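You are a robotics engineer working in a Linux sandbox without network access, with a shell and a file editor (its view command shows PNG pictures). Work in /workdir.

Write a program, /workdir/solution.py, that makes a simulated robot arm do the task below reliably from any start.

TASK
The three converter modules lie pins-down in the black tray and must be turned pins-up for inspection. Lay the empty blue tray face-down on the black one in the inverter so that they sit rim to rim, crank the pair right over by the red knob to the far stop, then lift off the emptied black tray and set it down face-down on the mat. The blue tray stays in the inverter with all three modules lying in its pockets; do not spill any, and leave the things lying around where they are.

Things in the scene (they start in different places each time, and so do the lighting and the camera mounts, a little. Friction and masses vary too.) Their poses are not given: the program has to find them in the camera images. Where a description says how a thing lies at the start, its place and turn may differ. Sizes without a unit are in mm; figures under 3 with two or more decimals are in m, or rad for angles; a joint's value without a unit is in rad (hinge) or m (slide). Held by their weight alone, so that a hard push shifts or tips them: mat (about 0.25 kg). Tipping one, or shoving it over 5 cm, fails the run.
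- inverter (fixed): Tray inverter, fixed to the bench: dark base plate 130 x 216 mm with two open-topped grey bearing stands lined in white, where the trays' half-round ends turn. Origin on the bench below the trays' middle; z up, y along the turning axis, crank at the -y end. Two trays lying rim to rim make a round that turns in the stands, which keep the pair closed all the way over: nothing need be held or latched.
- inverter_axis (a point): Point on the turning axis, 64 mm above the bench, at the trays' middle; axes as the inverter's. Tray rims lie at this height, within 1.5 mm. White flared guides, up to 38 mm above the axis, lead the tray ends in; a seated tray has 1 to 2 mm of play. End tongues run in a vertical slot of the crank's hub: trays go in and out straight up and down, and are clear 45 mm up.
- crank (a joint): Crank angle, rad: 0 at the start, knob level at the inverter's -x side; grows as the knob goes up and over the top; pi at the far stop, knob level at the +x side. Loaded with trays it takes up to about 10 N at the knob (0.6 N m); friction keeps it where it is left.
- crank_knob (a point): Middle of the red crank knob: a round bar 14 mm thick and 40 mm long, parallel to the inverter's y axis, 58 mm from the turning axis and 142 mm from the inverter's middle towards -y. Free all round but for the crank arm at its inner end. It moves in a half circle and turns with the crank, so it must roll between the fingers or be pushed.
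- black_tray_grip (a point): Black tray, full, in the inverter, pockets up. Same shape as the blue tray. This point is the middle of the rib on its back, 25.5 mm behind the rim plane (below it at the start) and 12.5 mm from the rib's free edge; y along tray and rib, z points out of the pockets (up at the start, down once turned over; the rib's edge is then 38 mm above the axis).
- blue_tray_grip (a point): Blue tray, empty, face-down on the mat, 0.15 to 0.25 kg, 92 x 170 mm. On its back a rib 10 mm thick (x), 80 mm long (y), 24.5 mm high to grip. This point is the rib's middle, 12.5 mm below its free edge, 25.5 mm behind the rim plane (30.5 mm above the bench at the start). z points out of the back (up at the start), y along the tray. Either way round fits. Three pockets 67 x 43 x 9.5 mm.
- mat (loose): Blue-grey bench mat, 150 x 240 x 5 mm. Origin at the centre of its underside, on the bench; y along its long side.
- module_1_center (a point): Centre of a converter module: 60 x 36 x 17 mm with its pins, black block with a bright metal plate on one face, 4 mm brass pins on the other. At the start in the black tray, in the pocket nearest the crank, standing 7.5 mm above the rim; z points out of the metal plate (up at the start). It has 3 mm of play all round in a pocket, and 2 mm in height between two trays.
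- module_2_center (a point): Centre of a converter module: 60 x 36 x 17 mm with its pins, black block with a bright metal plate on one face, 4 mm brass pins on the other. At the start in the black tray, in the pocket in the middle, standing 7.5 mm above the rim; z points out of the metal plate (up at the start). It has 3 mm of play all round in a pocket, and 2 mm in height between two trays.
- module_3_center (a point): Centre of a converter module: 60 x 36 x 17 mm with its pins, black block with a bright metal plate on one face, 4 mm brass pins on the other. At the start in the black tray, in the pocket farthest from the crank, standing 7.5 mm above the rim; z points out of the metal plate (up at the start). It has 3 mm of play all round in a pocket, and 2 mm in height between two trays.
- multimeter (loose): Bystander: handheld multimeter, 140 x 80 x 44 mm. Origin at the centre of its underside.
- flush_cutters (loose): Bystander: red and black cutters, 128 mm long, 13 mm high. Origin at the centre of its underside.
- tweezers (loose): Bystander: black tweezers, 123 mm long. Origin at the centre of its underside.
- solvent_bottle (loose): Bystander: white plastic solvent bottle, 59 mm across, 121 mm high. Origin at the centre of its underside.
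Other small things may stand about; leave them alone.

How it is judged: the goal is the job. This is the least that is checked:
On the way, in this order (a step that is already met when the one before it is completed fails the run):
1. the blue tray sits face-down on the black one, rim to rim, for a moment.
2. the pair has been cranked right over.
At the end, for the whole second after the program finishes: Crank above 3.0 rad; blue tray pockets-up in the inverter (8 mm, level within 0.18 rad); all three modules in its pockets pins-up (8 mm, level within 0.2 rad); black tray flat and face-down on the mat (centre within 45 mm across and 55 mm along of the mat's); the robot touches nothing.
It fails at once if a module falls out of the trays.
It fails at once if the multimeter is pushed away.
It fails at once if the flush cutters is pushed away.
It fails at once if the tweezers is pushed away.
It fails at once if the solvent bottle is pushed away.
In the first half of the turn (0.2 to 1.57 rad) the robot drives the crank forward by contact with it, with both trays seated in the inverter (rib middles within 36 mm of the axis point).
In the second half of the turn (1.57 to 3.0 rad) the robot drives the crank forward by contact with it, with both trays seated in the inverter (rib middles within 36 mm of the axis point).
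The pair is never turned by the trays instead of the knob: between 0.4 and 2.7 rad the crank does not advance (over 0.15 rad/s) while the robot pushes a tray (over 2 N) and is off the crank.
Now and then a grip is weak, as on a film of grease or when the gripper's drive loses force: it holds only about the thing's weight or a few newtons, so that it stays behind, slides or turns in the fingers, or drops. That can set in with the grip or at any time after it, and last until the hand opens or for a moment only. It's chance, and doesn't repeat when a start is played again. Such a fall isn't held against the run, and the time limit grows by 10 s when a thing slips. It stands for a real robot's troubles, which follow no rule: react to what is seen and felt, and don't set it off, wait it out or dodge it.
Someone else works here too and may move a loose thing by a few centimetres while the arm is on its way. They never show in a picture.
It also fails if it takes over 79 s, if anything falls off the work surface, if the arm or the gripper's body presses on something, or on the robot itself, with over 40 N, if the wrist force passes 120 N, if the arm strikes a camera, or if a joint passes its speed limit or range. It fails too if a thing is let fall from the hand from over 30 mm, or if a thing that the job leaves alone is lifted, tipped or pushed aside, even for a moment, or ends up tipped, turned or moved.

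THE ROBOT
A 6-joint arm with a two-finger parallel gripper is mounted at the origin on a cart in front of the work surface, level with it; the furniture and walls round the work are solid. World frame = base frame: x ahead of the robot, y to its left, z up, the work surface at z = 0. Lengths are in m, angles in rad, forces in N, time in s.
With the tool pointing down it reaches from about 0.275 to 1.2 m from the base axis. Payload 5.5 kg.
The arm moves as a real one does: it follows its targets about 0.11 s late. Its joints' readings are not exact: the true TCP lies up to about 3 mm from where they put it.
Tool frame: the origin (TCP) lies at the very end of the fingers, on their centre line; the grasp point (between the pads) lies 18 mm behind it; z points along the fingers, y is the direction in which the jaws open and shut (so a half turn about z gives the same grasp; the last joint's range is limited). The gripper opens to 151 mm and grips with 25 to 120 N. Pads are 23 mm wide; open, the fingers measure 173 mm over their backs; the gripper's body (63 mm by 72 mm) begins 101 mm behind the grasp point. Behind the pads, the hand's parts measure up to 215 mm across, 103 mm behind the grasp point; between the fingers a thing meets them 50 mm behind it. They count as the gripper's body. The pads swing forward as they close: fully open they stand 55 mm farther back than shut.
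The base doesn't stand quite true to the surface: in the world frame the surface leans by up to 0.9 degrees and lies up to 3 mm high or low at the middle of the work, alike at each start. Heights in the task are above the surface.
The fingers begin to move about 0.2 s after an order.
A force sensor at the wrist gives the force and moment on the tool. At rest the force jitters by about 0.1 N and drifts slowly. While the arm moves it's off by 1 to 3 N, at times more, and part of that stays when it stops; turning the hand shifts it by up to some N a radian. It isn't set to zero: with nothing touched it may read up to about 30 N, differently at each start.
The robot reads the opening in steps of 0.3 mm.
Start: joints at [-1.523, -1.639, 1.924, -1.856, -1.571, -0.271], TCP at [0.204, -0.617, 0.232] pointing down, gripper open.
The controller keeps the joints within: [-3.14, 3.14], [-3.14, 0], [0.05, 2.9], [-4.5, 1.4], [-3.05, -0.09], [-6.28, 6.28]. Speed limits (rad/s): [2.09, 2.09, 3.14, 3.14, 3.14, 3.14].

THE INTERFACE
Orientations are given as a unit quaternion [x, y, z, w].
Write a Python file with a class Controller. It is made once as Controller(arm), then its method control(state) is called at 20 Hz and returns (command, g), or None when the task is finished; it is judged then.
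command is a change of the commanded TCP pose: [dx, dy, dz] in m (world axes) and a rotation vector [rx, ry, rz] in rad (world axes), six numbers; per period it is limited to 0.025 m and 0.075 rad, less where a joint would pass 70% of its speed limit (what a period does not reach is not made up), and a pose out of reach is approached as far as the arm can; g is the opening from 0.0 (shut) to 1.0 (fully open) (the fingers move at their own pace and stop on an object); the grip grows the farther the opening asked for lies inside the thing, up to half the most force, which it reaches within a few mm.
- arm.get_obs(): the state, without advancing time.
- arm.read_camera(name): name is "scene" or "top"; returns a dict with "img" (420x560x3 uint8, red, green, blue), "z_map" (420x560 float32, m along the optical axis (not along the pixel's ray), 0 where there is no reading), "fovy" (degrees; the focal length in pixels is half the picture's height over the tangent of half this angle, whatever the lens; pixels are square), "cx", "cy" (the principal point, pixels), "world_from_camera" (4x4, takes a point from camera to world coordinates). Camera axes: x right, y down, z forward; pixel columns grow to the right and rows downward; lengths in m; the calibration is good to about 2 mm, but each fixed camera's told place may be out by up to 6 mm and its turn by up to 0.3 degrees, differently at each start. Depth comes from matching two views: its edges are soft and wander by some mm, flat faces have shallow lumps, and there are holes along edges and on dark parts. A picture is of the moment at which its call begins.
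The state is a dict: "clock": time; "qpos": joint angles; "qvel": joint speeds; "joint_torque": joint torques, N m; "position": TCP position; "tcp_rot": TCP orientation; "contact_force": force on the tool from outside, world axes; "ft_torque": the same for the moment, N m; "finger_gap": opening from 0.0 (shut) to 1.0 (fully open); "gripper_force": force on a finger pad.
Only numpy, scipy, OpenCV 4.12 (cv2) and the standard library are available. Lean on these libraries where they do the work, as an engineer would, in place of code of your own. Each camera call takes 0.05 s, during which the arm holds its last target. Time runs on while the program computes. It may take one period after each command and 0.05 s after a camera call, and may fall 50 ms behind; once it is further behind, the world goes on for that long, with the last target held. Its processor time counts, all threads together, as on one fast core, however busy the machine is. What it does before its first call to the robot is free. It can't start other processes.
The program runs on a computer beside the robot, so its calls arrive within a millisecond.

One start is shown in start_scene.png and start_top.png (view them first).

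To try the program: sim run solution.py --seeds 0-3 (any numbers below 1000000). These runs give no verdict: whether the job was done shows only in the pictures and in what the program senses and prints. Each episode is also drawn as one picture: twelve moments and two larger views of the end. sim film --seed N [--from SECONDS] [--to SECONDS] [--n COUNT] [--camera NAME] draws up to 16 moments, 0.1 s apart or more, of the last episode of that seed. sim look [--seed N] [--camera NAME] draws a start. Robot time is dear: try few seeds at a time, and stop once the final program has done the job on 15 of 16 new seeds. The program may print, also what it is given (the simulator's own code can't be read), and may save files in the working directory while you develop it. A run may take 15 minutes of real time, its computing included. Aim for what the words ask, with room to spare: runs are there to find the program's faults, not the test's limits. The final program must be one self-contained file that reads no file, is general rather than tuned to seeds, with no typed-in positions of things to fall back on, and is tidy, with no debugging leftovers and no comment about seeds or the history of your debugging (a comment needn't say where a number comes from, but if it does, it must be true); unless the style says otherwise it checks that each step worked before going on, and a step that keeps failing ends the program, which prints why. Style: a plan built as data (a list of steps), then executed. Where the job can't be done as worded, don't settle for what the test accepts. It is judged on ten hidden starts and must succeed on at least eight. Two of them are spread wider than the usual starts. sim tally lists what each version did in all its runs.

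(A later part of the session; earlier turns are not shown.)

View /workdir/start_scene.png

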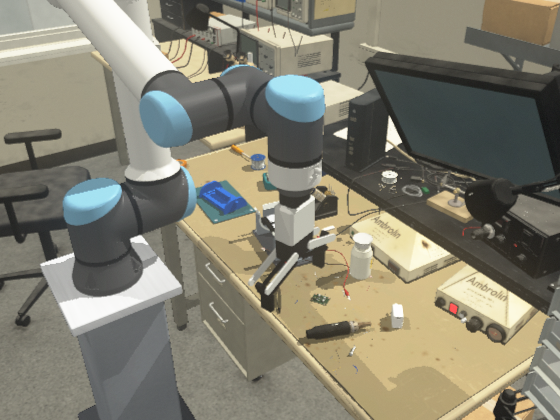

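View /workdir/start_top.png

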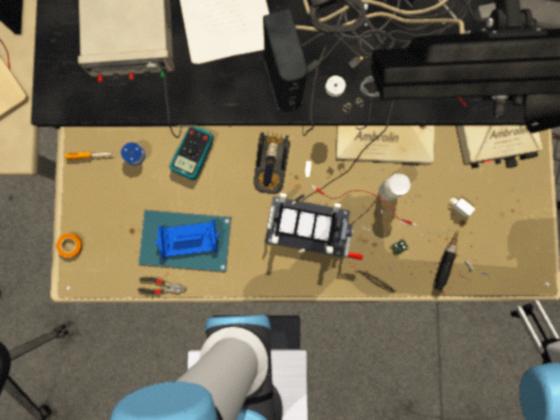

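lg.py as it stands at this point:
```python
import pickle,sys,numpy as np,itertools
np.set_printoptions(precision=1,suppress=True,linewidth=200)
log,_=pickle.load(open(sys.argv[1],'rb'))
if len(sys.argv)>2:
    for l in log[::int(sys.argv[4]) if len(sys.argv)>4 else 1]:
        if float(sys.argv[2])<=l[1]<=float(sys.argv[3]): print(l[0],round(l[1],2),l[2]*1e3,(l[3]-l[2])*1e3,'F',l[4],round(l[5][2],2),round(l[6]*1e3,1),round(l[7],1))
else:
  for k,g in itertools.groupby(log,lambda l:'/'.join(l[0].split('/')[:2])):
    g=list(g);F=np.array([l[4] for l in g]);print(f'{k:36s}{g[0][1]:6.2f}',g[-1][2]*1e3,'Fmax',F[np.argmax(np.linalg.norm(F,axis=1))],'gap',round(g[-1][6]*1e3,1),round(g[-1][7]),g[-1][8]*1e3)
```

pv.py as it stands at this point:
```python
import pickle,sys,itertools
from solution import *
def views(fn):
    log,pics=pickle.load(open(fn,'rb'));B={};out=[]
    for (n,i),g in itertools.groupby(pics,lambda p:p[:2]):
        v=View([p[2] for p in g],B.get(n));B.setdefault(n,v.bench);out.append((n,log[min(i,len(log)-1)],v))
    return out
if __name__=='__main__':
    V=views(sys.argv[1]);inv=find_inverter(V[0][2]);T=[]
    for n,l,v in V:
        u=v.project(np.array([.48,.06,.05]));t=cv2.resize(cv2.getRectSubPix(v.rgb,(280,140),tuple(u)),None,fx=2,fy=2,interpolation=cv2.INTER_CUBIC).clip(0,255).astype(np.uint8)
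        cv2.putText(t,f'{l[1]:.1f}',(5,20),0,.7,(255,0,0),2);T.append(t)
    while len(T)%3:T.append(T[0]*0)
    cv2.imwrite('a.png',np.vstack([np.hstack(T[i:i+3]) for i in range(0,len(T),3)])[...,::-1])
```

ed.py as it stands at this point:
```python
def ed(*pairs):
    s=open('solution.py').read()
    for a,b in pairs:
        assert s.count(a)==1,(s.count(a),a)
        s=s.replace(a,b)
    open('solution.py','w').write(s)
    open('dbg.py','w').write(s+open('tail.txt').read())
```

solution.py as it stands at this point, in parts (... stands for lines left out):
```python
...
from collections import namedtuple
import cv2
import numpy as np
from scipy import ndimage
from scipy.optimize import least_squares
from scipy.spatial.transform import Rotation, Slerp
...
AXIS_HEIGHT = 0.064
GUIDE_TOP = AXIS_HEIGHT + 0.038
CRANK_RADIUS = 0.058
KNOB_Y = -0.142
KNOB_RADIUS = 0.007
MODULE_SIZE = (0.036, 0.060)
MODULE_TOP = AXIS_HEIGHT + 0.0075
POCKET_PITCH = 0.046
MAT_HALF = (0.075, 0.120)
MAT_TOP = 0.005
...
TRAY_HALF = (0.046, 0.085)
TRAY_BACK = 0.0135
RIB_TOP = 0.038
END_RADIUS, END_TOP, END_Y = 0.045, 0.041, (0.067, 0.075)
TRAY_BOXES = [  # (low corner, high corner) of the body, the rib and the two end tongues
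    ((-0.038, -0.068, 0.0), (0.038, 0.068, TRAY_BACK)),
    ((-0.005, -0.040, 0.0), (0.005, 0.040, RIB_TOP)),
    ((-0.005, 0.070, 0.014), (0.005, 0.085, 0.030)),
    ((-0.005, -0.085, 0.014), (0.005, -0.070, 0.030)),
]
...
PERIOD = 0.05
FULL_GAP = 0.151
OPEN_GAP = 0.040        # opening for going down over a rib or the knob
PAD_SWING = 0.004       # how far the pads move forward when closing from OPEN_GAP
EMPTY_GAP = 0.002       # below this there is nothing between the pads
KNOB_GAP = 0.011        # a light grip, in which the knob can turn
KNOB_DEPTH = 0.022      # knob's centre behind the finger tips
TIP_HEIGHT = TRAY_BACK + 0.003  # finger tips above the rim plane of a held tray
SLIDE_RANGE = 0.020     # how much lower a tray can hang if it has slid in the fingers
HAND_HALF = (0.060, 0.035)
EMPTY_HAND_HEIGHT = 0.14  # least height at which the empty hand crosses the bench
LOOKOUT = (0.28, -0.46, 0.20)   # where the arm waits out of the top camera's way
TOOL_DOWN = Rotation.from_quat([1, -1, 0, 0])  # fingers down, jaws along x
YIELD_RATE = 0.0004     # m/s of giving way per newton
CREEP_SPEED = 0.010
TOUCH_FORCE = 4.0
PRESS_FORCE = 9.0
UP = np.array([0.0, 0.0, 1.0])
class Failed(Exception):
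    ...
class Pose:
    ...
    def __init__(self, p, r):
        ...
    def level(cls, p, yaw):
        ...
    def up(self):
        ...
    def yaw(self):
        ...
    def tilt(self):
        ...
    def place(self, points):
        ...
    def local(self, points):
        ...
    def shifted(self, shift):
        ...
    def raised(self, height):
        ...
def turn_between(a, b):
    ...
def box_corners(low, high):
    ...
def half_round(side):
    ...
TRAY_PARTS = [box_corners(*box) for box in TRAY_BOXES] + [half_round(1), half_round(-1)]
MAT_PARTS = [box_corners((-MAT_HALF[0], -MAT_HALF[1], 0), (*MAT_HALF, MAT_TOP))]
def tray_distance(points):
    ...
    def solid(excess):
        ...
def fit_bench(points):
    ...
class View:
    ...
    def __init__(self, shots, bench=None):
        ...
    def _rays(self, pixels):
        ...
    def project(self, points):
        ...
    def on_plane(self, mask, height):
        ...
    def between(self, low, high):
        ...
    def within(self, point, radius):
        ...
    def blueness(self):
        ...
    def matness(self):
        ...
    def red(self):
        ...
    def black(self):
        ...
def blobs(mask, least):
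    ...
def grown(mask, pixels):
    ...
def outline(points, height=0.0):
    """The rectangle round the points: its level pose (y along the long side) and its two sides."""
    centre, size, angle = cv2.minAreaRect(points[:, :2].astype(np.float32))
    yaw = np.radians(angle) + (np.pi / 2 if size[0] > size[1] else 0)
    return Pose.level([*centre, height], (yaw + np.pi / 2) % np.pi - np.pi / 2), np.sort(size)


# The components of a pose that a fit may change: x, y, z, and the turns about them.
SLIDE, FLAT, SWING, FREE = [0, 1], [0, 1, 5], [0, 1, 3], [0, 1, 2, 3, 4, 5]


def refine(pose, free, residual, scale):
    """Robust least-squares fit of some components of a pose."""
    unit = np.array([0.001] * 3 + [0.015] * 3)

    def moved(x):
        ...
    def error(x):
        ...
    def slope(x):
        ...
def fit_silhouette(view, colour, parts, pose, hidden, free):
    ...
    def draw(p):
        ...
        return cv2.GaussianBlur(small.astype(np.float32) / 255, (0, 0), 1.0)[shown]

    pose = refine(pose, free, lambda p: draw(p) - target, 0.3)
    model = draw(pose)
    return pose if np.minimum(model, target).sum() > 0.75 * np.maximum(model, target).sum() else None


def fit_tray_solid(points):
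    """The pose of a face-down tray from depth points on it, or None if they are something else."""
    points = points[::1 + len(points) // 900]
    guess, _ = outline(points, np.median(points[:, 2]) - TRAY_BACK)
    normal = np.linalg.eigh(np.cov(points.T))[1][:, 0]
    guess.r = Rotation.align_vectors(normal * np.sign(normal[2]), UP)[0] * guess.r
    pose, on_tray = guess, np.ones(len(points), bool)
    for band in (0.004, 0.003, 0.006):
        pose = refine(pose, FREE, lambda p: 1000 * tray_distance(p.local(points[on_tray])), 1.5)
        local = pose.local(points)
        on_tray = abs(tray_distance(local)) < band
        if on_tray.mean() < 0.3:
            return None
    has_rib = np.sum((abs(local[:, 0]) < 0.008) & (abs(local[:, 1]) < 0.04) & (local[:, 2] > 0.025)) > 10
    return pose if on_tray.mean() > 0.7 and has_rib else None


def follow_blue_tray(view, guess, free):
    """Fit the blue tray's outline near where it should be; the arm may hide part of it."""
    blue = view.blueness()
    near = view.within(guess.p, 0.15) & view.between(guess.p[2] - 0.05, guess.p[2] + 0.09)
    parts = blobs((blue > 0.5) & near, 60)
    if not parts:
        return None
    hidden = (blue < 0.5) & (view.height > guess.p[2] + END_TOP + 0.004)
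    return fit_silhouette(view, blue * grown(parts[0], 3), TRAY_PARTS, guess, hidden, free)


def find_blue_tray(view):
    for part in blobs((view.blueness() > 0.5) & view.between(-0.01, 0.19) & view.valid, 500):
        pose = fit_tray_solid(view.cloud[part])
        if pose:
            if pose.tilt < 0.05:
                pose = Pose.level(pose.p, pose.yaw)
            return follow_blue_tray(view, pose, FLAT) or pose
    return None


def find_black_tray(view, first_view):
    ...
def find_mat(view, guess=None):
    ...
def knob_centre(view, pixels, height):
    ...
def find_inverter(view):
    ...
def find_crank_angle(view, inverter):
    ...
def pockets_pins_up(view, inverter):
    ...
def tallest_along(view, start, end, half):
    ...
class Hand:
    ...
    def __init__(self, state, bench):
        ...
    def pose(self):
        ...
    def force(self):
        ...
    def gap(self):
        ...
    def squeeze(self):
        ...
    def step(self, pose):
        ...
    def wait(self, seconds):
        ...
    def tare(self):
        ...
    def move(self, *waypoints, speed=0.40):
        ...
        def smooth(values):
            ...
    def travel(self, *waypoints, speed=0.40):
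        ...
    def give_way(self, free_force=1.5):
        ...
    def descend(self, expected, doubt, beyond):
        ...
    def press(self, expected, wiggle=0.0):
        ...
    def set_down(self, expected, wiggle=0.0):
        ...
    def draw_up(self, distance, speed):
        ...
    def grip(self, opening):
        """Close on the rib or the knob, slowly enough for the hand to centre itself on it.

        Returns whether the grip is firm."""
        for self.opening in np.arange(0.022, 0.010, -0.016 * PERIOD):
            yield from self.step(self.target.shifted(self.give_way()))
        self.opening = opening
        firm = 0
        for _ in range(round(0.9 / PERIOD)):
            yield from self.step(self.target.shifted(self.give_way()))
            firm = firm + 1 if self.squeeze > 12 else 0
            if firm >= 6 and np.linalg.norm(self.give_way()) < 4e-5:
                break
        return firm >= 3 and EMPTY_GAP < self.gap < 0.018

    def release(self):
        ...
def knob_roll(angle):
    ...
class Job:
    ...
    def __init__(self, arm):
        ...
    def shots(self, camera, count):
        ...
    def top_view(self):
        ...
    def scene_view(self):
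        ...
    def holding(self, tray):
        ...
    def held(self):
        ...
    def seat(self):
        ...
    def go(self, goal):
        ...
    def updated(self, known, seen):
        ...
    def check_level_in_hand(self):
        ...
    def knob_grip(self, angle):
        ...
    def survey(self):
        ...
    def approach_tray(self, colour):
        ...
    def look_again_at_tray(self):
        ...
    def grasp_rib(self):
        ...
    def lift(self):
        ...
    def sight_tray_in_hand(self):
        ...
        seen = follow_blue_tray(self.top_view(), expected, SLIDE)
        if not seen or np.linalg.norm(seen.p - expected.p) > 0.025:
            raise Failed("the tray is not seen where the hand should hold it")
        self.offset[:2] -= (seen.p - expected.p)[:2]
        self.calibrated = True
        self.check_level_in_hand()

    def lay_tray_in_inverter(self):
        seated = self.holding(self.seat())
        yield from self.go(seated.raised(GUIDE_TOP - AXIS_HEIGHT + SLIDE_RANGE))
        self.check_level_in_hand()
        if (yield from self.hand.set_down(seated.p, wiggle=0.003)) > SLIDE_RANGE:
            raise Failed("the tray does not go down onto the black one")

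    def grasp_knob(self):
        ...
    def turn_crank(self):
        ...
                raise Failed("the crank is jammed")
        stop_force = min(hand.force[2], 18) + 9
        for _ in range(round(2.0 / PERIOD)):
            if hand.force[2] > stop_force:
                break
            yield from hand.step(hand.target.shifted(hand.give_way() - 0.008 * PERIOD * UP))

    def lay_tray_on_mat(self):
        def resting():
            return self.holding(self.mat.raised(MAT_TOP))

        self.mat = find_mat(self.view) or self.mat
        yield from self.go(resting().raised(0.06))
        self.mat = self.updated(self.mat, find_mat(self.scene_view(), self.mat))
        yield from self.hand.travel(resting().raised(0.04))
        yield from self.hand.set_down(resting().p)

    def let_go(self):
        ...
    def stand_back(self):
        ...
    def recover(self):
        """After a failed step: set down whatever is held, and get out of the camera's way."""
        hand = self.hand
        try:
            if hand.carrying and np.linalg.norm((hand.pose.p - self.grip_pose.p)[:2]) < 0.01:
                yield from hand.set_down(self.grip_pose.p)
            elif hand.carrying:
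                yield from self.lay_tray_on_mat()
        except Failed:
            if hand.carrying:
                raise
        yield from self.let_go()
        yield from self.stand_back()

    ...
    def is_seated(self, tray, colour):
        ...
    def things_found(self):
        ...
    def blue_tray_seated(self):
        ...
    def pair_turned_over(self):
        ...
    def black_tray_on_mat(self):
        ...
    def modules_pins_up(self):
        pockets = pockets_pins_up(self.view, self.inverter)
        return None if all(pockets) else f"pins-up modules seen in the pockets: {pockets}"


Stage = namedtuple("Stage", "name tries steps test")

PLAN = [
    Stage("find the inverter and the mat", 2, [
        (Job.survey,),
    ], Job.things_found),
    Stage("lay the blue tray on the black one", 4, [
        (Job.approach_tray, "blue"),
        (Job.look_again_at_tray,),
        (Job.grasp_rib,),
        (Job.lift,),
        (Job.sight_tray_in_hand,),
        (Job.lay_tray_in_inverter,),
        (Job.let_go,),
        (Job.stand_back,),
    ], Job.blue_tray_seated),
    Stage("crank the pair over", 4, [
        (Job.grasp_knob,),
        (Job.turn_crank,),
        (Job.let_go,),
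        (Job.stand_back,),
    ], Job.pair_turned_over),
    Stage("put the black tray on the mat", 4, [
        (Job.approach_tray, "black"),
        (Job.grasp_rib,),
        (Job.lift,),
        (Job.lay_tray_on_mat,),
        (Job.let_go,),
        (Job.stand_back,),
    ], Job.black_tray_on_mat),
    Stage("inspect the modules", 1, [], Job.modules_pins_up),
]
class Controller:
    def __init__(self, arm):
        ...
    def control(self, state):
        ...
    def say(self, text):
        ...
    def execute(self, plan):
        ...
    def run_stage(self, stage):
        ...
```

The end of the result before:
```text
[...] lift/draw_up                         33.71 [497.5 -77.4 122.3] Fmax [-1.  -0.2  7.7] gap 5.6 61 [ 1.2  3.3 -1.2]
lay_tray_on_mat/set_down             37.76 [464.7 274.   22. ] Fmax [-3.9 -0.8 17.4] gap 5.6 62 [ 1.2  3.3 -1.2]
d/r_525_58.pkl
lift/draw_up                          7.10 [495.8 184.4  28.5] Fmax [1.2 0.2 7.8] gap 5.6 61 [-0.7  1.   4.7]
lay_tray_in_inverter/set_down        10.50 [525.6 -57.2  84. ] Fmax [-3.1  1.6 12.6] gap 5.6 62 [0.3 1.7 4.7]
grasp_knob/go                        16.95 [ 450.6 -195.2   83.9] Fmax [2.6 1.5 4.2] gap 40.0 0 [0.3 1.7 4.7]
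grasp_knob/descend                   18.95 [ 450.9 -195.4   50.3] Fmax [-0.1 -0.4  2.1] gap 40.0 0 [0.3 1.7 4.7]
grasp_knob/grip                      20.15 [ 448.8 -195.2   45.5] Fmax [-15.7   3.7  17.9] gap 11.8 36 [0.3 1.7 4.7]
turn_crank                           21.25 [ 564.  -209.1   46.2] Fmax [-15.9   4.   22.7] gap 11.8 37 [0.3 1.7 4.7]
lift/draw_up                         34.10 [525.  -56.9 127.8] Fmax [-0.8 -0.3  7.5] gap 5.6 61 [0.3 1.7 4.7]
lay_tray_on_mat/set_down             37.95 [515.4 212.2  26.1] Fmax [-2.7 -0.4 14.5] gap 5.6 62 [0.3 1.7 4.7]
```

```bash
cd /workdir; cat > inj.txt <<'E'

_D=Controller
class Controller(_D):
    SC=%s
    n=0
    def control(s,st):
        o=super().control(st)
        if o is None or not s.job.inverter: return o
        j=s.job;h=j.hand;sc=s.SC.get(int(j.inverter.p[0]*1000+.0)//4*4) or s.SC.get(int(j.inverter.p[0]*1000)//4*4-4) or s.SC.get(int(j.inverter.p[0]*1000)//4*4+4);name=s.log[-1][0];dy=h.pose.p[1]-j.inverter.p[1]
        if s.n==0:
            if sc[0]=='drop' and name.startswith(sc[1]) and h.carrying and (dy<sc[2] if 'inverter' in sc[1] else dy>sc[2]): s.n=1;print('INJECT',sc,st['clock'])
            if sc[0]=='aim' and j.calibrated: j.offset[:2]+=sc[1];s.n=99;print('INJECT',sc)
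        if 0<s.n<7: s.n+=1;return o[0],0.0125/FULL_GAP
        return o
E
python3 - <<'E'
open('inj.py','w').write(open('dbg.py').read()+open('inj.txt').read()%repr({512:('drop','lay_tray_in_inverter',.16),412:('drop','lay_tray_on_mat',.12),460:('drop','lay_tray_in_inverter',.03),496:('aim',(-.006,.005))}))
E
mv d/r_* d/old; sim run inj.py --seeds 1,2,5,6
```

```text
seed 1: stopped at 62.38 s: the program stopped with an error, or used up its computing time (62.38 s, 0.33 s of it while the program computed)
  peaks (forces smoothed over 0.04 s; joint_speed as a share of its limit): {'wrist_N': 26.7, 'joint_speed': 0.52}
  printed:
    Traceback (most recent call last):
      File "/workdir/inj.py", line 924, in control
        o=super().control(st)
      File "/workdir/inj.py", line 916, in control
        _pk.dump((s.log,s.pics),open(fn,'wb'));print(fn,'offset',s.job.offset.round(4))
        ~~~~~~~~^^^^^^^^^^^^^^^^^^^^^^^^^^^^^^
    OSError: [Errno 27] File too large
      0.3 s  find the inverter and the mat: done
    INJECT ('drop', 'lay_tray_in_inverter', 0.16) 9.35
      9.9 s  lay_tray_in_inverter: the tray slipped out of the fingers
     12.2 s  lay the blue tray on the black one: the blue tray is not seated rim to rim
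     28.4 s  lay the blue tray on the black one: the blue tray is not seated rim to rim
     45.2 s  lay the blue tray on the black one: the blue tray is not seated rim to rim
     62.2 s  lay the blue tray on the black one: the blue tray is not seated rim to rim
     62.2 s  giving up: could not lay the blue tray on the black one
seed 2: ran (53.25 s, 0.3 s of it while the program computed)
  peaks (forces smoothed over 0.04 s; joint_speed as a share of its limit): {'wrist_N': 29.37, 'joint_speed': 0.6}
  printed:
      0.3 s  find the inverter and the mat: done
     15.9 s  lay the blue tray on the black one: done
     26.6 s  crank the pair over: done
    INJECT ('drop', 'lay_tray_on_mat', 0.12) 33.6083
     34.2 s  lay_tray_on_mat: the tray slipped out of the fingers
     37.2 s  put the black tray on the mat: the black tray is not flat on the mat
     51.7 s  put the black tray on the mat: done
     51.7 s  inspect the modules: done
     51.7 s  the job is done
    d/r_412_178.pkl offset [-0.0032  0.0012 -0.0059]
seed 5: ran (55.59 s, 0.24 s of it while the program computed)
  peaks (forces smoothed over 0.04 s; joint_speed as a share of its limit): {'wrist_N': 25.98, 'joint_speed': 0.52}
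  printed:
      0.3 s  find the inverter and the mat: done
    INJECT ('drop', 'lay_tray_in_inverter', 0.03) 9.35
     10.1 s  lay_tray_in_inverter: the tray slipped out of the fingers
     12.3 s  lay the blue tray on the black one: the blue tray is not seated rim to rim
     27.5 s  lay the blue tray on the black one: done
     38.5 s  crank the pair over: done
     54.1 s  put the black tray on the mat: done
     54.1 s  inspect the modules: done
     54.1 s  the job is done
    d/r_460_52.pkl offset [0.001  0.0005 0.0033]
seed 6: ran (45.67 s, 0.22 s of it while the program computed)
  peaks (forces smoothed over 0.04 s; joint_speed as a share of its limit): {'wrist_N': 30.56, 'joint_speed': 0.57}
  printed:
      0.3 s  find the inverter and the mat: done
    INJECT ('aim', (-0.006, 0.005))
     16.9 s  lay the blue tray on the black one: done
     28.2 s  crank the pair over: done
     44.1 s  put the black tray on the mat: done
     44.1 s  inspect the modules: done
     44.1 s  the job is done
    d/r_496_80.pkl offset [-0.0048  0.0083 -0.0012]
seed 1 drawn, picture: /workdir/pics/film_20_1.png
seed 2 drawn, picture: /workdir/pics/film_20_2.png
seed 5 drawn, picture: /workdir/pics/film_20_5.png
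seed 6 drawn, picture: /workdir/pics/film_20_6.png
4 run
```

```bash
cd /workdir; sim film --seed 1 --from 9 --to 28.3 --n 12 --camera top; python3 lg.py d/r_496_80.pkl 10.5 14.6 2; python3 lg.py d/r_496_80.pkl | grep -E "grip|descend|draw";python3 lg.py d/r_460_52.pkl | head -28; python3 pv.py d/r_460_52.pkl
```

View /workdir/pics/film_20_1.png

View /workdir/a.png

```text
picture: /workdir/pics/part_0_1.png
lay_tray_in_inverter/go/travel/wait 10.5 [497.4 -77.4 139.1] [ 0.5 -0.3 -1.8] F [-0.1  0.6 -3.3] -0.16 5.6 61.1
lay_tray_in_inverter/set_down/descend/tare 10.6 [497.5 -77.5 137.2] [ 0.4 -0.2  0.1] F [-0.2  0.1 -2.2] -0.15 5.6 61.1
lay_tray_in_inverter/set_down/descend 10.8 [497.7 -77.6 137.1] [ 0.2 -0.1 -1.5] F [-0.   0.1  0. ] -0.16 5.6 61.1
lay_tray_in_inverter/set_down/descend 10.9 [497.9 -77.6 136.4] [ 0.1 -0.  -4.3] F [ 0.2 -0.3  0.8] -0.15 5.6 61.1
lay_tray_in_inverter/set_down/descend 11.0 [497.8 -77.6 133.5] [ 0.1 -0.1 -4.9] F [0.4 0.  0.3] -0.16 5.6 61.1
lay_tray_in_inverter/set_down/descend 11.1 [497.8 -77.6 130.1] [ 0.2 -0.1 -5. ] F [ 0.1  0.  -0.1] -0.16 5.6 61.1
lay_tray_in_inverter/set_down/descend 11.2 [497.8 -77.6 126.5] [ 0.2 -0.1 -4.9] F [ 1.  -0.1 -0.1] -0.17 5.6 61.1
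lay_tray_in_inverter/set_down/descend 11.3 [497.8 -77.6 123. ] [ 0.2 -0.1 -4.9] F [ 0.  -0.2 -0.1] -0.16 5.6 61.1
lay_tray_in_inverter/set_down/descend 11.4 [497.8 -77.6 119.5] [ 0.2 -0.1 -4.9] F [ 0.2  0.2 -0. ] -0.16 5.6 61.1
lay_tray_in_inverter/set_down/descend 11.5 [497.8 -77.6 116. ] [ 0.2 -0.1 -4.9] F [ 0.4  0.  -0.1] -0.16 5.6 61.1
lay_tray_in_inverter/set_down/descend 11.6 [497.8 -77.6 112.5] [ 0.2 -0.1 -4.9] F [ 0.3 -0.1 -0.1] -0.15 5.6 61.1
lay_tray_in_inverter/set_down/descend 11.7 [497.8 -77.6 109. ] [ 0.2 -0.1 -4.9] F [0.8 0.1 0. ] -0.16 5.6 61.1
lay_tray_in_inverter/set_down/descend 11.8 [497.8 -77.6 105.5] [ 0.2 -0.1 -4.9] F [ 0.6 -0.   0.2] -0.16 5.6 61.1
lay_tray_in_inverter/set_down/descend 11.9 [497.8 -77.6 102. ] [ 0.2 -0.1 -3.7] F [-0.  -0.   0.1] -0.16 5.6 61.1
lay_tray_in_inverter/set_down/descend 12.0 [497.7 -77.5  99.1] [ 0.3 -0.1 -1.7] F [-0.  -0.  -0.5] -0.16 5.6 61.1
lay_tray_in_inverter/set_down/descend 12.1 [497.7 -77.5  97.6] [ 0.2 -0.1 -1.3] F [ 0.1 -0.  -0.2] -0.15 5.6 61.1
lay_tray_in_inverter/set_down/descend 12.2 [497.7 -77.5  96.6] [ 0.2 -0.1 -1.3] F [ 0.3 -0.  -0.1] -0.15 5.6 61.1
lay_tray_in_inverter/set_down/descend 12.3 [497.7 -77.6  95.6] [ 0.2 -0.1 -1.3] F [ 0.4 -0.   0.1] -0.15 5.6 61.1
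lay_tray_in_inverter/set_down/descend 12.4 [497.7 -77.6  94.6] [ 0.2 -0.1 -1.3] F [0.1 0.  0.2] -0.15 5.6 61.1
lay_tray_in_inverter/set_down/descend 12.5 [497.7 -77.6  93.6] [ 0.2 -0.1 -1.3] F [0.4 0.1 0.1] -0.16 5.6 61.1
lay_tray_in_inverter/set_down/descend 12.6 [497.7 -77.6  92.6] [ 0.2 -0.1 -1.3] F [ 0.6 -0.3 -0.1] -0.16 5.6 61.1
lay_tray_in_inverter/set_down/descend 12.7 [497.7 -77.6  91.6] [ 0.2 -0.1 -1.3] F [ 0.1 -0.1 -0.3] -0.15 5.6 61.1
lay_tray_in_inverter/set_down/descend 12.8 [497.7 -77.6  90.6] [ 0.2 -0.1 -1.3] F [ 0.1 -0.  -0.2] -0.16 5.6 61.1
lay_tray_in_inverter/set_down/descend 12.9 [497.7 -77.6  89.6] [ 0.2 -0.1 -1.3] F [ 0.2  0.3 -0.3] -0.16 5.6 61.1
lay_tray_in_inverter/set_down/descend 13.0 [497.7 -77.6  88.6] [ 0.2 -0.1 -1.3] F [ 0.2  0.  -0.1] -0.16 5.6 61.1
lay_tray_in_inverter/set_down/descend 13.1 [497.7 -77.6  87.6] [ 0.2 -0.1 -1.3] F [ 0.4 -0.2 -0.2] -0.16 5.6 61.1
lay_tray_in_inverter/set_down/descend 13.2 [497.7 -77.6  86.6] [ 0.2 -0.1 -1.3] F [ 0.4  0.2 -0.4] -0.17 5.6 61.1
lay_tray_in_inverter/set_down/descend 13.3 [497.7 -77.6  85.6] [ 0.2 -0.1 -1.3] F [ 0.4 -0.2 -0.4] -0.16 5.6 61.1
lay_tray_in_inverter/set_down/descend 13.4 [497.7 -77.6  84.6] [ 0.2 -0.1 -1.3] F [ 0.4 -0.  -0.5] -0.16 5.6 61.1
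lay_tray_in_inverter/set_down/descend 13.5 [497.7 -77.6  83.6] [ 0.2 -0.1 -1.3] F [ 0.2  0.1 -0.3] -0.16 5.6 61.1
lay_tray_in_inverter/set_down/descend 13.6 [497.7 -77.6  82.6] [ 0.2 -0.1 -1.3] F [ 0.3  0.  -0.2] -0.15 5.6 61.1
lay_tray_in_inverter/set_down/descend 13.7 [497.7 -77.6  81.6] [ 0.2 -0.1 -1.3] F [ 0.2 -0.2 -0.3] -0.16 5.6 61.1
lay_tray_in_inverter/set_down/descend 13.8 [497.7 -77.6  80.6] [ 0.2 -0.1 -1.3] F [ 0.3 -0.1  0.1] -0.15 5.6 61.1
lay_tray_in_inverter/set_down/descend 13.9 [497.7 -77.6  79.6] [ 0.2 -0.1 -1.3] F [ 0.3 -0.1  0.1] -0.16 5.6 61.1
lay_tray_in_inverter/set_down/descend 14.0 [497.7 -77.6  78.6] [ 0.2 -0.1 -1.3] F [ 0.1  0.1 -0.5] -0.16 5.6 61.1
lay_tray_in_inverter/set_down/descend 14.1 [497.8 -77.6  77.7] [ 0.1 -0.1  0. ] F [-2.1  2.   9.3] -0.17 5.6 62.6
lay_tray_in_inverter/set_down/press 14.2 [498.2 -77.8  77.7] [-0.3  0.1  0. ] F [-0.8  1.   6.2] -0.18 5.6 62.0
lay_tray_in_inverter/set_down/press 14.3 [498.  -77.7  77.8] [-0.1  0.1 -0.3] F [ 0.6 -0.3  2.1] -0.16 5.6 61.4
lay_tray_in_inverter/set_down/press 14.4 [498.  -77.7  77.7] [-0.2  0.1 -0.4] F [-0.3  0.5  5.7] -0.17 5.6 62.0
let_go/release 14.5 [498.1 -77.7  77.7] [-0.  0.  0.] F [-1.4  1.3  8.4] -0.16 5.6 62.4
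let_go/release 14.6 [498.1 -77.8  77.8] [-0.   0.  -0.1] F [-0.8  1.   4.1] -0.16 5.6 61.8
grasp_rib/descend                     3.85 [465.  291.9  13.7] Fmax [-4.1 -1.3 14.5] gap 40.0 7 [ 0.6  3.5 -2.8]
grasp_rib/grip                        5.70 [465.7 292.1  21.4] Fmax [-6.6 -2.4 26.1] gap 5.6 62 [ 0.6  3.5 -2.8]
lift/draw_up                          6.95 [464.4 291.8  23.5] Fmax [1.1 0.3 8.4] gap 5.6 61 [ 0.6  3.5 -1.2]
grasp_knob/descend                   18.85 [ 426.  -215.3   44.5] Fmax [ 0.3 -0.1  2.1] gap 40.0 0 [-4.8  8.3 -1.2]
grasp_knob/grip                      20.05 [ 431.  -215.4   40.1] Fmax [15.9  1.9 -2. ] gap 11.8 36 [-4.8  8.3 -1.2]
grasp_rib/descend                    30.30 [492.1 -72.7  70.9] Fmax [-1.   0.8  5. ] gap 40.0 2 [-4.8  8.3 -1.2]
grasp_rib/grip                       32.50 [494.4 -73.1  79. ] Fmax [ 0.8  3.2 22.8] gap 5.3 62 [-4.8  8.3 -1.2]
lift/draw_up                         33.75 [494.5 -72.5 122.2] Fmax [-0.2  0.9 13.7] gap 5.3 62 [-4.8  8.3 -1.2]
survey/tare                           0.25 [ 200.5 -616.4  232.7] Fmax [0.  0.2 0. ] gap 151.1 0 [0.  0.  1.8]
approach_tray/go                      0.35 [490.3 202.4  65.8] Fmax [1.3 2.6 1.6] gap 40.0 0 [0.  0.  1.8]
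look_again_at_tray/travel             3.20 [489.8 203.1  57.6] Fmax [-0.  -0.4 -1.1] gap 40.0 0 [-0.8  0.7  1.8]
grasp_rib/descend                     3.65 [490.  203.1  17.9] Fmax [-2.1  0.1  8.4] gap 40.0 4 [-0.8  0.7  1.8]
grasp_rib/move                        5.35 [489.9 203.1  18.8] Fmax [-2.4 -0.1 11.8] gap 40.0 0 [-0.8  0.7  1.8]
grasp_rib/grip                        5.50 [490.7 203.2  25.5] Fmax [-5.  -0.3 24.2] gap 5.6 62 [-0.8  0.7  1.8]
lift/draw_up                          6.75 [489.5 203.1  27.7] Fmax [1.3 0.2 7.5] gap 5.6 61 [-0.8  0.7  3.3]
sight_tray_in_hand/go                 7.00 [411.5  83.5 151.6] Fmax [-0.7  0.5 -3.6] gap 5.6 61 [-0.8  0.7  3.3]
lay_tray_in_inverter/go               8.45 [461.5 -51.1 141.7] Fmax [ 1.3 -1.5 -3.1] gap 11.5 0 [1.2 0.9 3.3]
lay_tray_in_inverter/set_down         9.65 [462.  -51.6 139.8] Fmax [-0.1  0.3  0.6] gap 6.2 0 [1.2 0.9 3.3]
recover/let_go                       10.05 [461.8 -51.5 159.8] Fmax [-0.4  0.1 -2.9] gap 40.0 0 [1.2 0.9 3.3]
recover/stand_back                   10.75 [ 280.1 -459.7  199.9] Fmax [1.3 3.  0.5] gap 40.0 0 [1.2 0.9 3.3]
approach_tray/go                     12.30 [465.2 -51.6 124. ] Fmax [-1.1 -3.4  0.7] gap 40.0 0 [1.2 0.9 3.3]
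look_again_at_tray/travel            14.23 [464.8 -51.5 116.1] Fmax [ 0.  -0.2 -0.8] gap 40.0 0 [1.2 0.9 3.3]
grasp_rib/descend                    14.68 [462.7 -50.9  74.7] Fmax [-2.1  1.8 13.6] gap 40.0 7 [1.2 0.9 3.3]
grasp_rib/move                       16.33 [462.5 -50.8  75.7] Fmax [-2.3  1.8 15.7] gap 40.0 0 [1.2 0.9 3.3]
grasp_rib/grip                       16.48 [463.4 -51.1  82.3] Fmax [-4.   3.  21.3] gap 5.6 61 [1.2 0.9 3.3]
lift/draw_up                         17.73 [462.7 -50.7 126.4] Fmax [0.5 0.2 7.7] gap 5.6 61 [1.2 0.9 3.3]
sight_tray_in_hand/go                18.83 [413.3  83.2 151.6] Fmax [-1.   3.3 -3. ] gap 5.6 61 [1.2 0.9 3.3]
lay_tray_in_inverter/go              19.88 [461.3 -51.5 142. ] Fmax [ 0.6 -2.4 -3.1] gap 5.6 61 [1.  0.5 3.3]
lay_tray_in_inverter/set_down        21.08 [463.7 -51.6  82.5] Fmax [-2.7  1.  11.2] gap 5.6 63 [1.  0.5 3.3]
let_go/release                       25.08 [463.7 -51.6  82.5] Fmax [-1.5  0.5  9.2] gap 27.9 0 [1.  0.5 3.3]
let_go/move                          25.48 [463.6 -51.5 104.1] Fmax [-0.3  0.3  3.7] gap 40.0 0 [1.  0.5 3.3]
stand_back/go                        25.78 [ 280.1 -459.6  199.9] Fmax [ 0.  -0.3  4.9] gap 40.0 0 [1.  0.5 3.3]
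grasp_knob/go                        27.53 [ 389.3 -191.2   82.5] Fmax [-1.9 -1.1  4.7] gap 40.0 0 [1.  0.5 3.3]
grasp_knob/descend                   29.33 [ 389.5 -191.5   49. ] Fmax [-0.4  0.3  2.2] gap 40.0 0 [1.  0.5 3.3]
grasp_knob/grip                      30.53 [ 391.  -191.6   44.2] Fmax [10.3  1.  -2. ] gap 11.8 36 [1.  0.5 3.3]
turn_crank                           31.63 [ 506.3 -202.7   44.6] Fmax [-16.1   4.9  19. ] gap 11.8 37 [1.  0.5 3.3]
```

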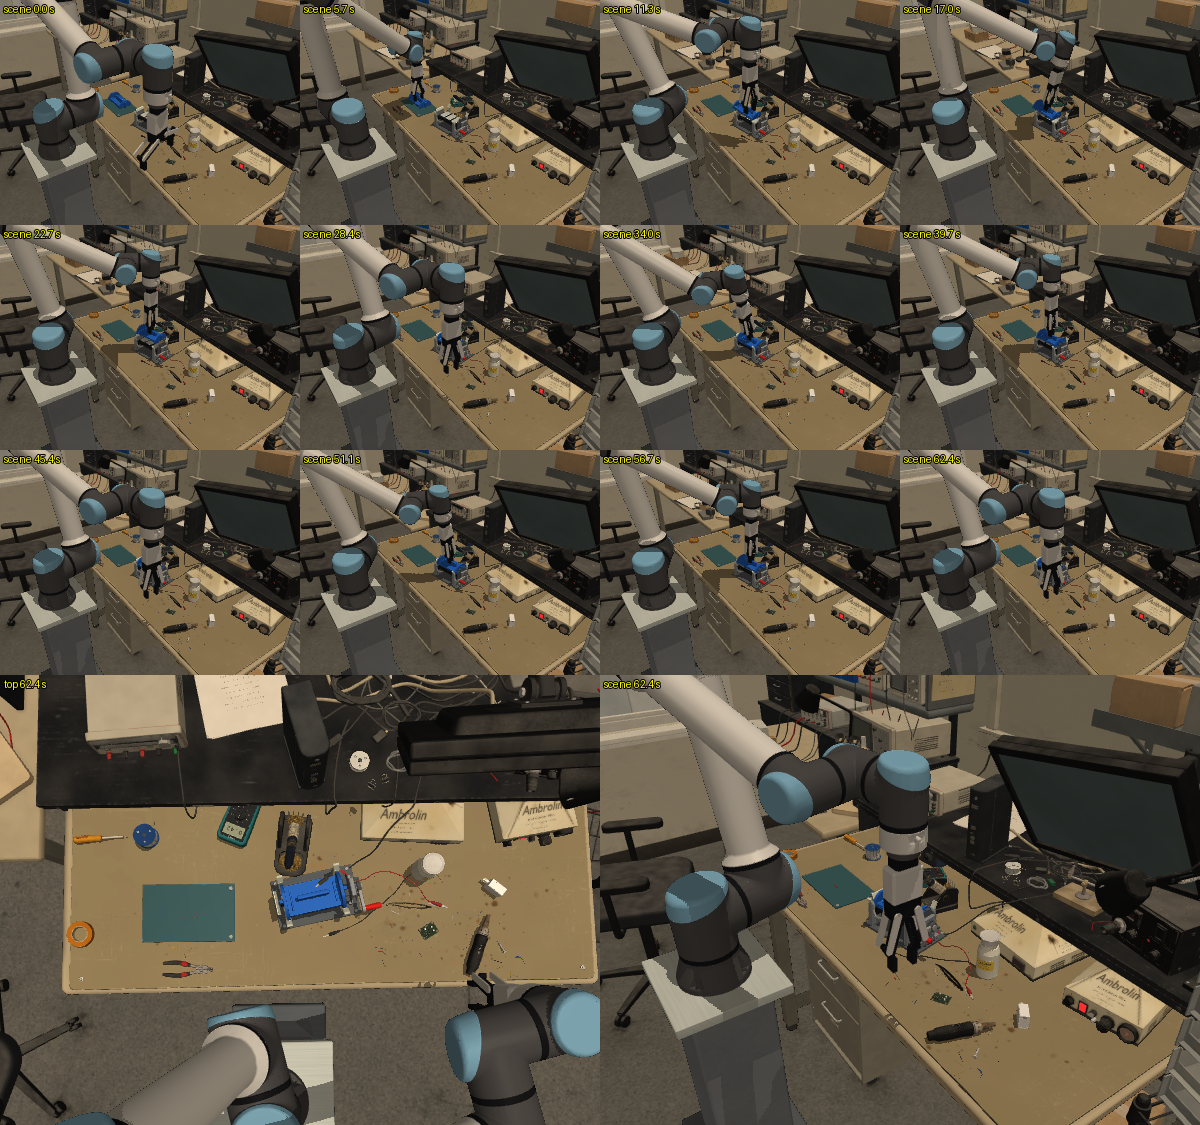

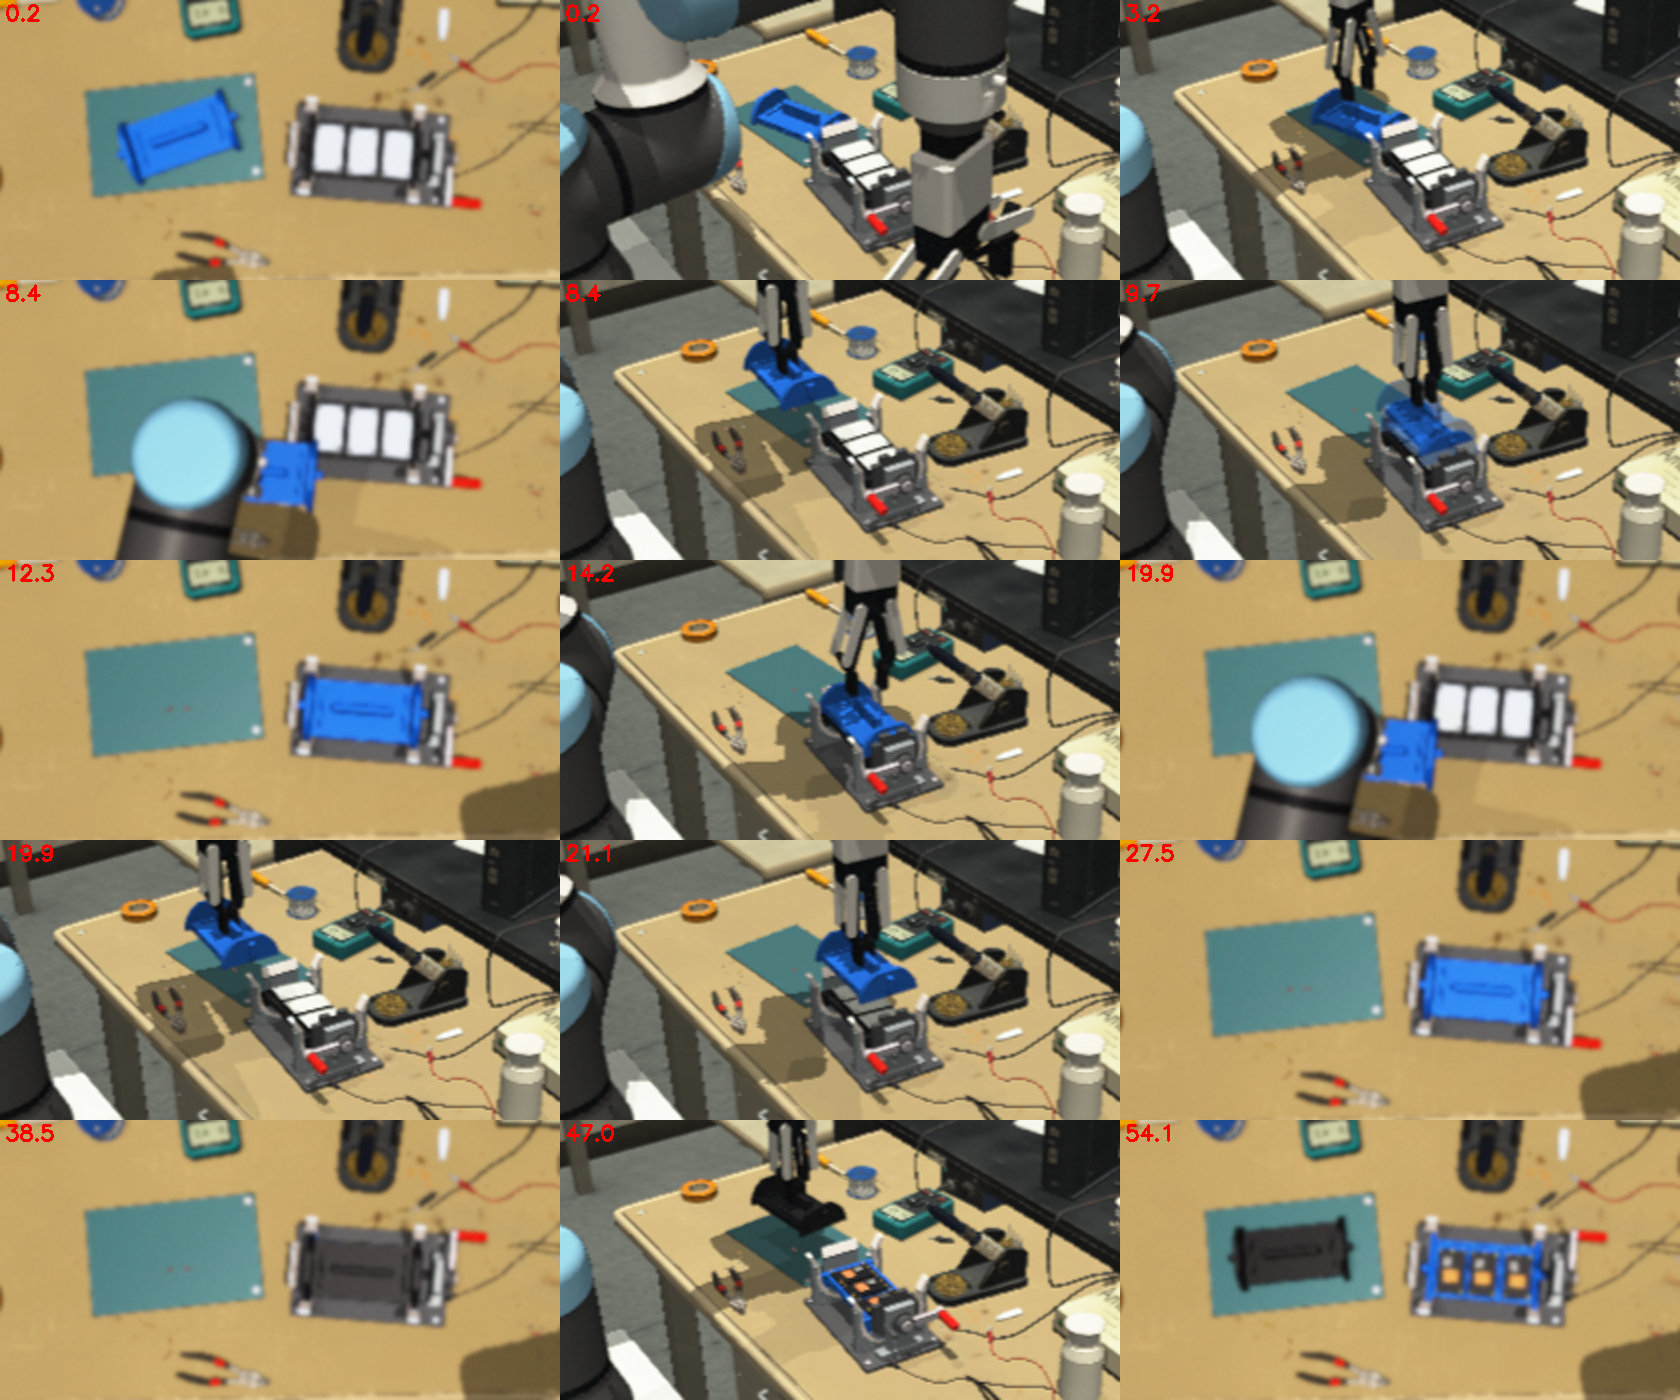

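```bash
cd /workdir; rm -f d/r_513_106.pkl; cat > t7.py <<'E'
from pv import *
import glob
np.set_printoptions(precision=1,suppress=True,linewidth=200)
for fn in sorted(glob.glob('d/r_*')+glob.glob('d/old/r_*')):
  V=views(fn);f=V[0][2];inv=find_inverter(f)
  for n,l,v in V:
    if n=='top' and not l[0].startswith('lay_tray_in'):
        for c,t in(('blue',find_blue_tray(v)),('black',find_black_tray(v,f))):
            if t and np.hypot(*inv.local(t.p)[:2])<.03 or t and '-a' in sys.argv: print(fn,round(l[1],1),c,inv.local(t.p)*1e3,(inv.r.inv()*t.r).as_rotvec()*1e3)
E
python3 t7.py > before.txt
cat > e5.py <<'E'
from ed import ed
s=open('solution.py').read()
a=s.index("def fit_tray_solid");b=s.index("def follow_blue_tray")
ed((s[a:b],'''def laid_on(pose, points):
    """The tray's pose raised and tilted so that its back lies in the plane of these points."""
    def error(p):
        return 1000 * (p.local(points)[:, 2] - TRAY_BACK)

    return refine(pose, LEAN, error, 1.5)


def fit_tray_solid(points):
    """The pose of a face-down tray from depth points on it, or None if they are something else.

    Depth is smeared along edges, so height and tilt come from the flat of the back alone."""
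    points = points[::1 + len(points) // 1200]
    pose, _ = outline(points, np.median(points[:, 2]) - TRAY_BACK)
    for _ in range(3):
        x, y, _ = abs(pose.local(points)).T
        flat = (x > 0.011) & (x < 0.031) & (y < 0.057)
        if flat.sum() < 100:
            return None
        pose = laid_on(pose, points[flat])
        pose = refine(pose, FLAT, lambda p: 1000 * tray_distance(p.local(points)), 1.5)
    x, y, z = pose.local(points).T
    has_rib = np.sum((abs(x) < 0.008) & (abs(y) < 0.04) & (z > 0.025)) > 10
    return pose if has_rib and np.mean(abs(tray_distance(np.c_[x, y, z])) < 0.006) > 0.7 else None


'''),
("SLIDE, FLAT, SWING, FREE = [0, 1], [0, 1, 5], [0, 1, 3], [0, 1, 2, 3, 4, 5]","SLIDE, FLAT, SWING, LEAN = [0, 1], [0, 1, 5], [0, 1, 3], [2, 3, 4]"),
("""            if pose.tilt < 0.05:
                pose = Pose.level(pose.p, pose.yaw)
""",""),
("np.arange(0.022, 0.010,","np.arange(0.022, 0.012,"))
E
python3 e5.py; python3 t7.py >after.txt; paste before.txt after.txt | expand -t 100 | cut -c1-90,100-190; python3 t7.py -a | grep -vE "\[ *-?[0-9]\.[0-9]* "
```

```text
d/old/r_406_178.pkl 16.1 blue [ 0.6 -1.2 62.5] [0.  0.  3.2]                               d/old/r_406_178.pkl 16.1 blue [ 0.4 -1.1 62.6] [ 5.3 20.9  1.1]
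d/old/r_406_178.pkl 26.7 black [-1.3  0.1 62.1] [ -2.4 -29.9  28.2]                        d/old/r_406_178.pkl 26.7 black [-0.7 -0.2 62.4] [  0.5 -32.1  20.3]
d/old/r_412_178.pkl 15.5 blue [ 0.3 -1.2 62. ] [0.  0.  2.6]                               d/old/r_412_178.pkl 15.5 blue [ 0.4 -1.2 62.3] [  0.5 -27.3   4.9]
d/old/r_412_178.pkl 25.6 black [ 0.2  0.2 61.7] [ -9.5 -56.   22.5]                        d/old/r_412_178.pkl 25.6 black [ 0.2 -0.6 61.8] [-11.1 -63.   20. ]
d/old/r_460_52.pkl 15.8 blue [-0.1 -0.4 61.7] [ 0.   0.  -0.6]                             d/old/r_460_52.pkl 15.8 blue [-0.2  0.1 61.7] [15.6  9.8 -1.5]
d/old/r_460_52.pkl 27.0 black [ 0.5  2.2 62. ] [ 24.  -28.8  11.1]                         d/old/r_460_52.pkl 27.0 black [ 0.6  2.  61.7] [ 21.3 -27.4   9.7]
d/old/r_496_80.pkl 16.9 blue [ 0.8  0.  62.2] [0.  0.  5.9]                                d/old/r_496_80.pkl 16.9 blue [ 0.7 -0.1 62.1] [ 5.  -7.2  6.2]
d/old/r_496_80.pkl 28.1 black [ 1.1 -0.8 62. ] [  7.9 -46.4  32. ]                         d/old/r_496_80.pkl 28.1 black [ 1.   0.4 61.9] [  5.1 -37.6  21.5]
d/old/r_499_66.pkl 16.7 blue [-0.4 -0.3 62.7] [0.  0.  2.1]                                d/old/r_499_66.pkl 16.7 blue [-0.5 -0.8 62.5] [-22.3  23.4   0.6]
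d/old/r_499_66.pkl 27.3 black [ 2.4 -0.9 62.8] [-16.1 -43.   46.2]                         d/old/r_499_66.pkl 27.3 black [ 2.7 -0.8 62.8] [-14.  -32.9  36.1]
d/old/r_499_66.pkl 35.2 black [ 2.6 -0.2 62.8] [ -7.9 -41.5  24.9]                         d/old/r_499_66.pkl 35.2 black [ 2.2  0.  62.8] [ -9.3 -54.2  23.5]
d/old/r_513_106.pkl 16.1 blue [ 0.5 -1.3 63. ] [0.  0.  5.9]                               d/old/r_513_106.pkl 16.1 blue [ 0.6 -1.5 63.3] [-17.2 -25.1   9.5]
d/old/r_513_106.pkl 27.0 black [ 2.8 -0.4 62.8] [ -8.8 -52.8   3.9]                        d/old/r_513_106.pkl 27.0 black [ 4.2 -0.6 63.2] [-17.  -72.7  11. ]
d/old/r_525_58.pkl 16.9 blue [ 1.5 -0.3 62.5] [0.  0.  6.2]                                d/old/r_525_58.pkl 16.9 blue [ 1.5 -0.9 62.5] [-17.   -0.    6.7]
d/old/r_525_58.pkl 28.3 black [ 2.2 -0.6 62.1] [-18.8 -32.7  20.3]                         d/old/r_525_58.pkl 28.3 black [ 2.1 -0.4 62.4] [-12.9 -37.   21.9]
d/r_412_178.pkl 15.9 blue [ 0.2 -1.  62. ] [ 0.   0.  -3.1]                                d/r_412_178.pkl 15.9 blue [ 0.4 -0.9 62.4] [ -1.5 -22.7   1.2]
d/r_412_178.pkl 26.6 black [-0.3 -0.5 62. ] [ -6.9 -44.7  11.9]                            d/r_412_178.pkl 26.6 black [ 0.2 -0.4 62. ] [ -7.1 -53.6   9.9]
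d/r_460_52.pkl 12.3 blue [-0.2  1.  62.1] [13.8 64.4  4.5]                                 d/r_460_52.pkl 12.3 blue [-0.2  1.2 62.2] [20.8 68.4  4.8]
d/r_460_52.pkl 27.5 blue [ 1.2 -0.2 61.9] [ 0.   0.  -1.1]                                 d/r_460_52.pkl 27.5 blue [ 1.2  0.3 61.9] [17.   5.4 -1.3]
d/r_460_52.pkl 38.5 black [ 0.6  1.9 61.8] [ 12.3 -35.5  12.7]                             d/r_460_52.pkl 38.5 black [ 1.   1.9 61.7] [ 20.4 -38.3  10.6]
d/r_496_80.pkl 16.9 blue [ 0.8  0.  62.2] [0.  0.  5.9]                                    d/r_496_80.pkl 16.9 blue [ 0.7 -0.1 62.1] [ 5.  -7.2  6.2]
d/r_496_80.pkl 28.2 black [ 0.3  0.9 61.8] [ 16.5 -45.3  14.1]                             d/r_496_80.pkl 28.2 black [ 0.8  1.1 62.1] [ 12.7 -47.1  23. ]
d/old/r_406_178.pkl 0.2 blue [125.8 405.1   4.9] [-14.4 -17.8 -93.6]
d/old/r_496_80.pkl 0.2 blue [-52.9 367.2   5.6] [  20.8   22.6 -214.2]
d/old/r_496_80.pkl 44.3 black [-53.1 349.1   5.4] [ 15.8   8.7 -19.5]
d/old/r_499_66.pkl 50.9 black [-65.8 314.1   5. ] [-22.1  13.6 211.8]
d/old/r_513_106.pkl 0.2 blue [ 57.  346.5   5. ] [ -10.3   18.3 -184.6]
d/r_496_80.pkl 0.2 blue [-52.9 367.2   5.6] [  20.8   22.6 -214.2]
d/r_496_80.pkl 44.1 black [-60.4 349.6   5.5] [ 11.2   1.6 -13.3]
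```

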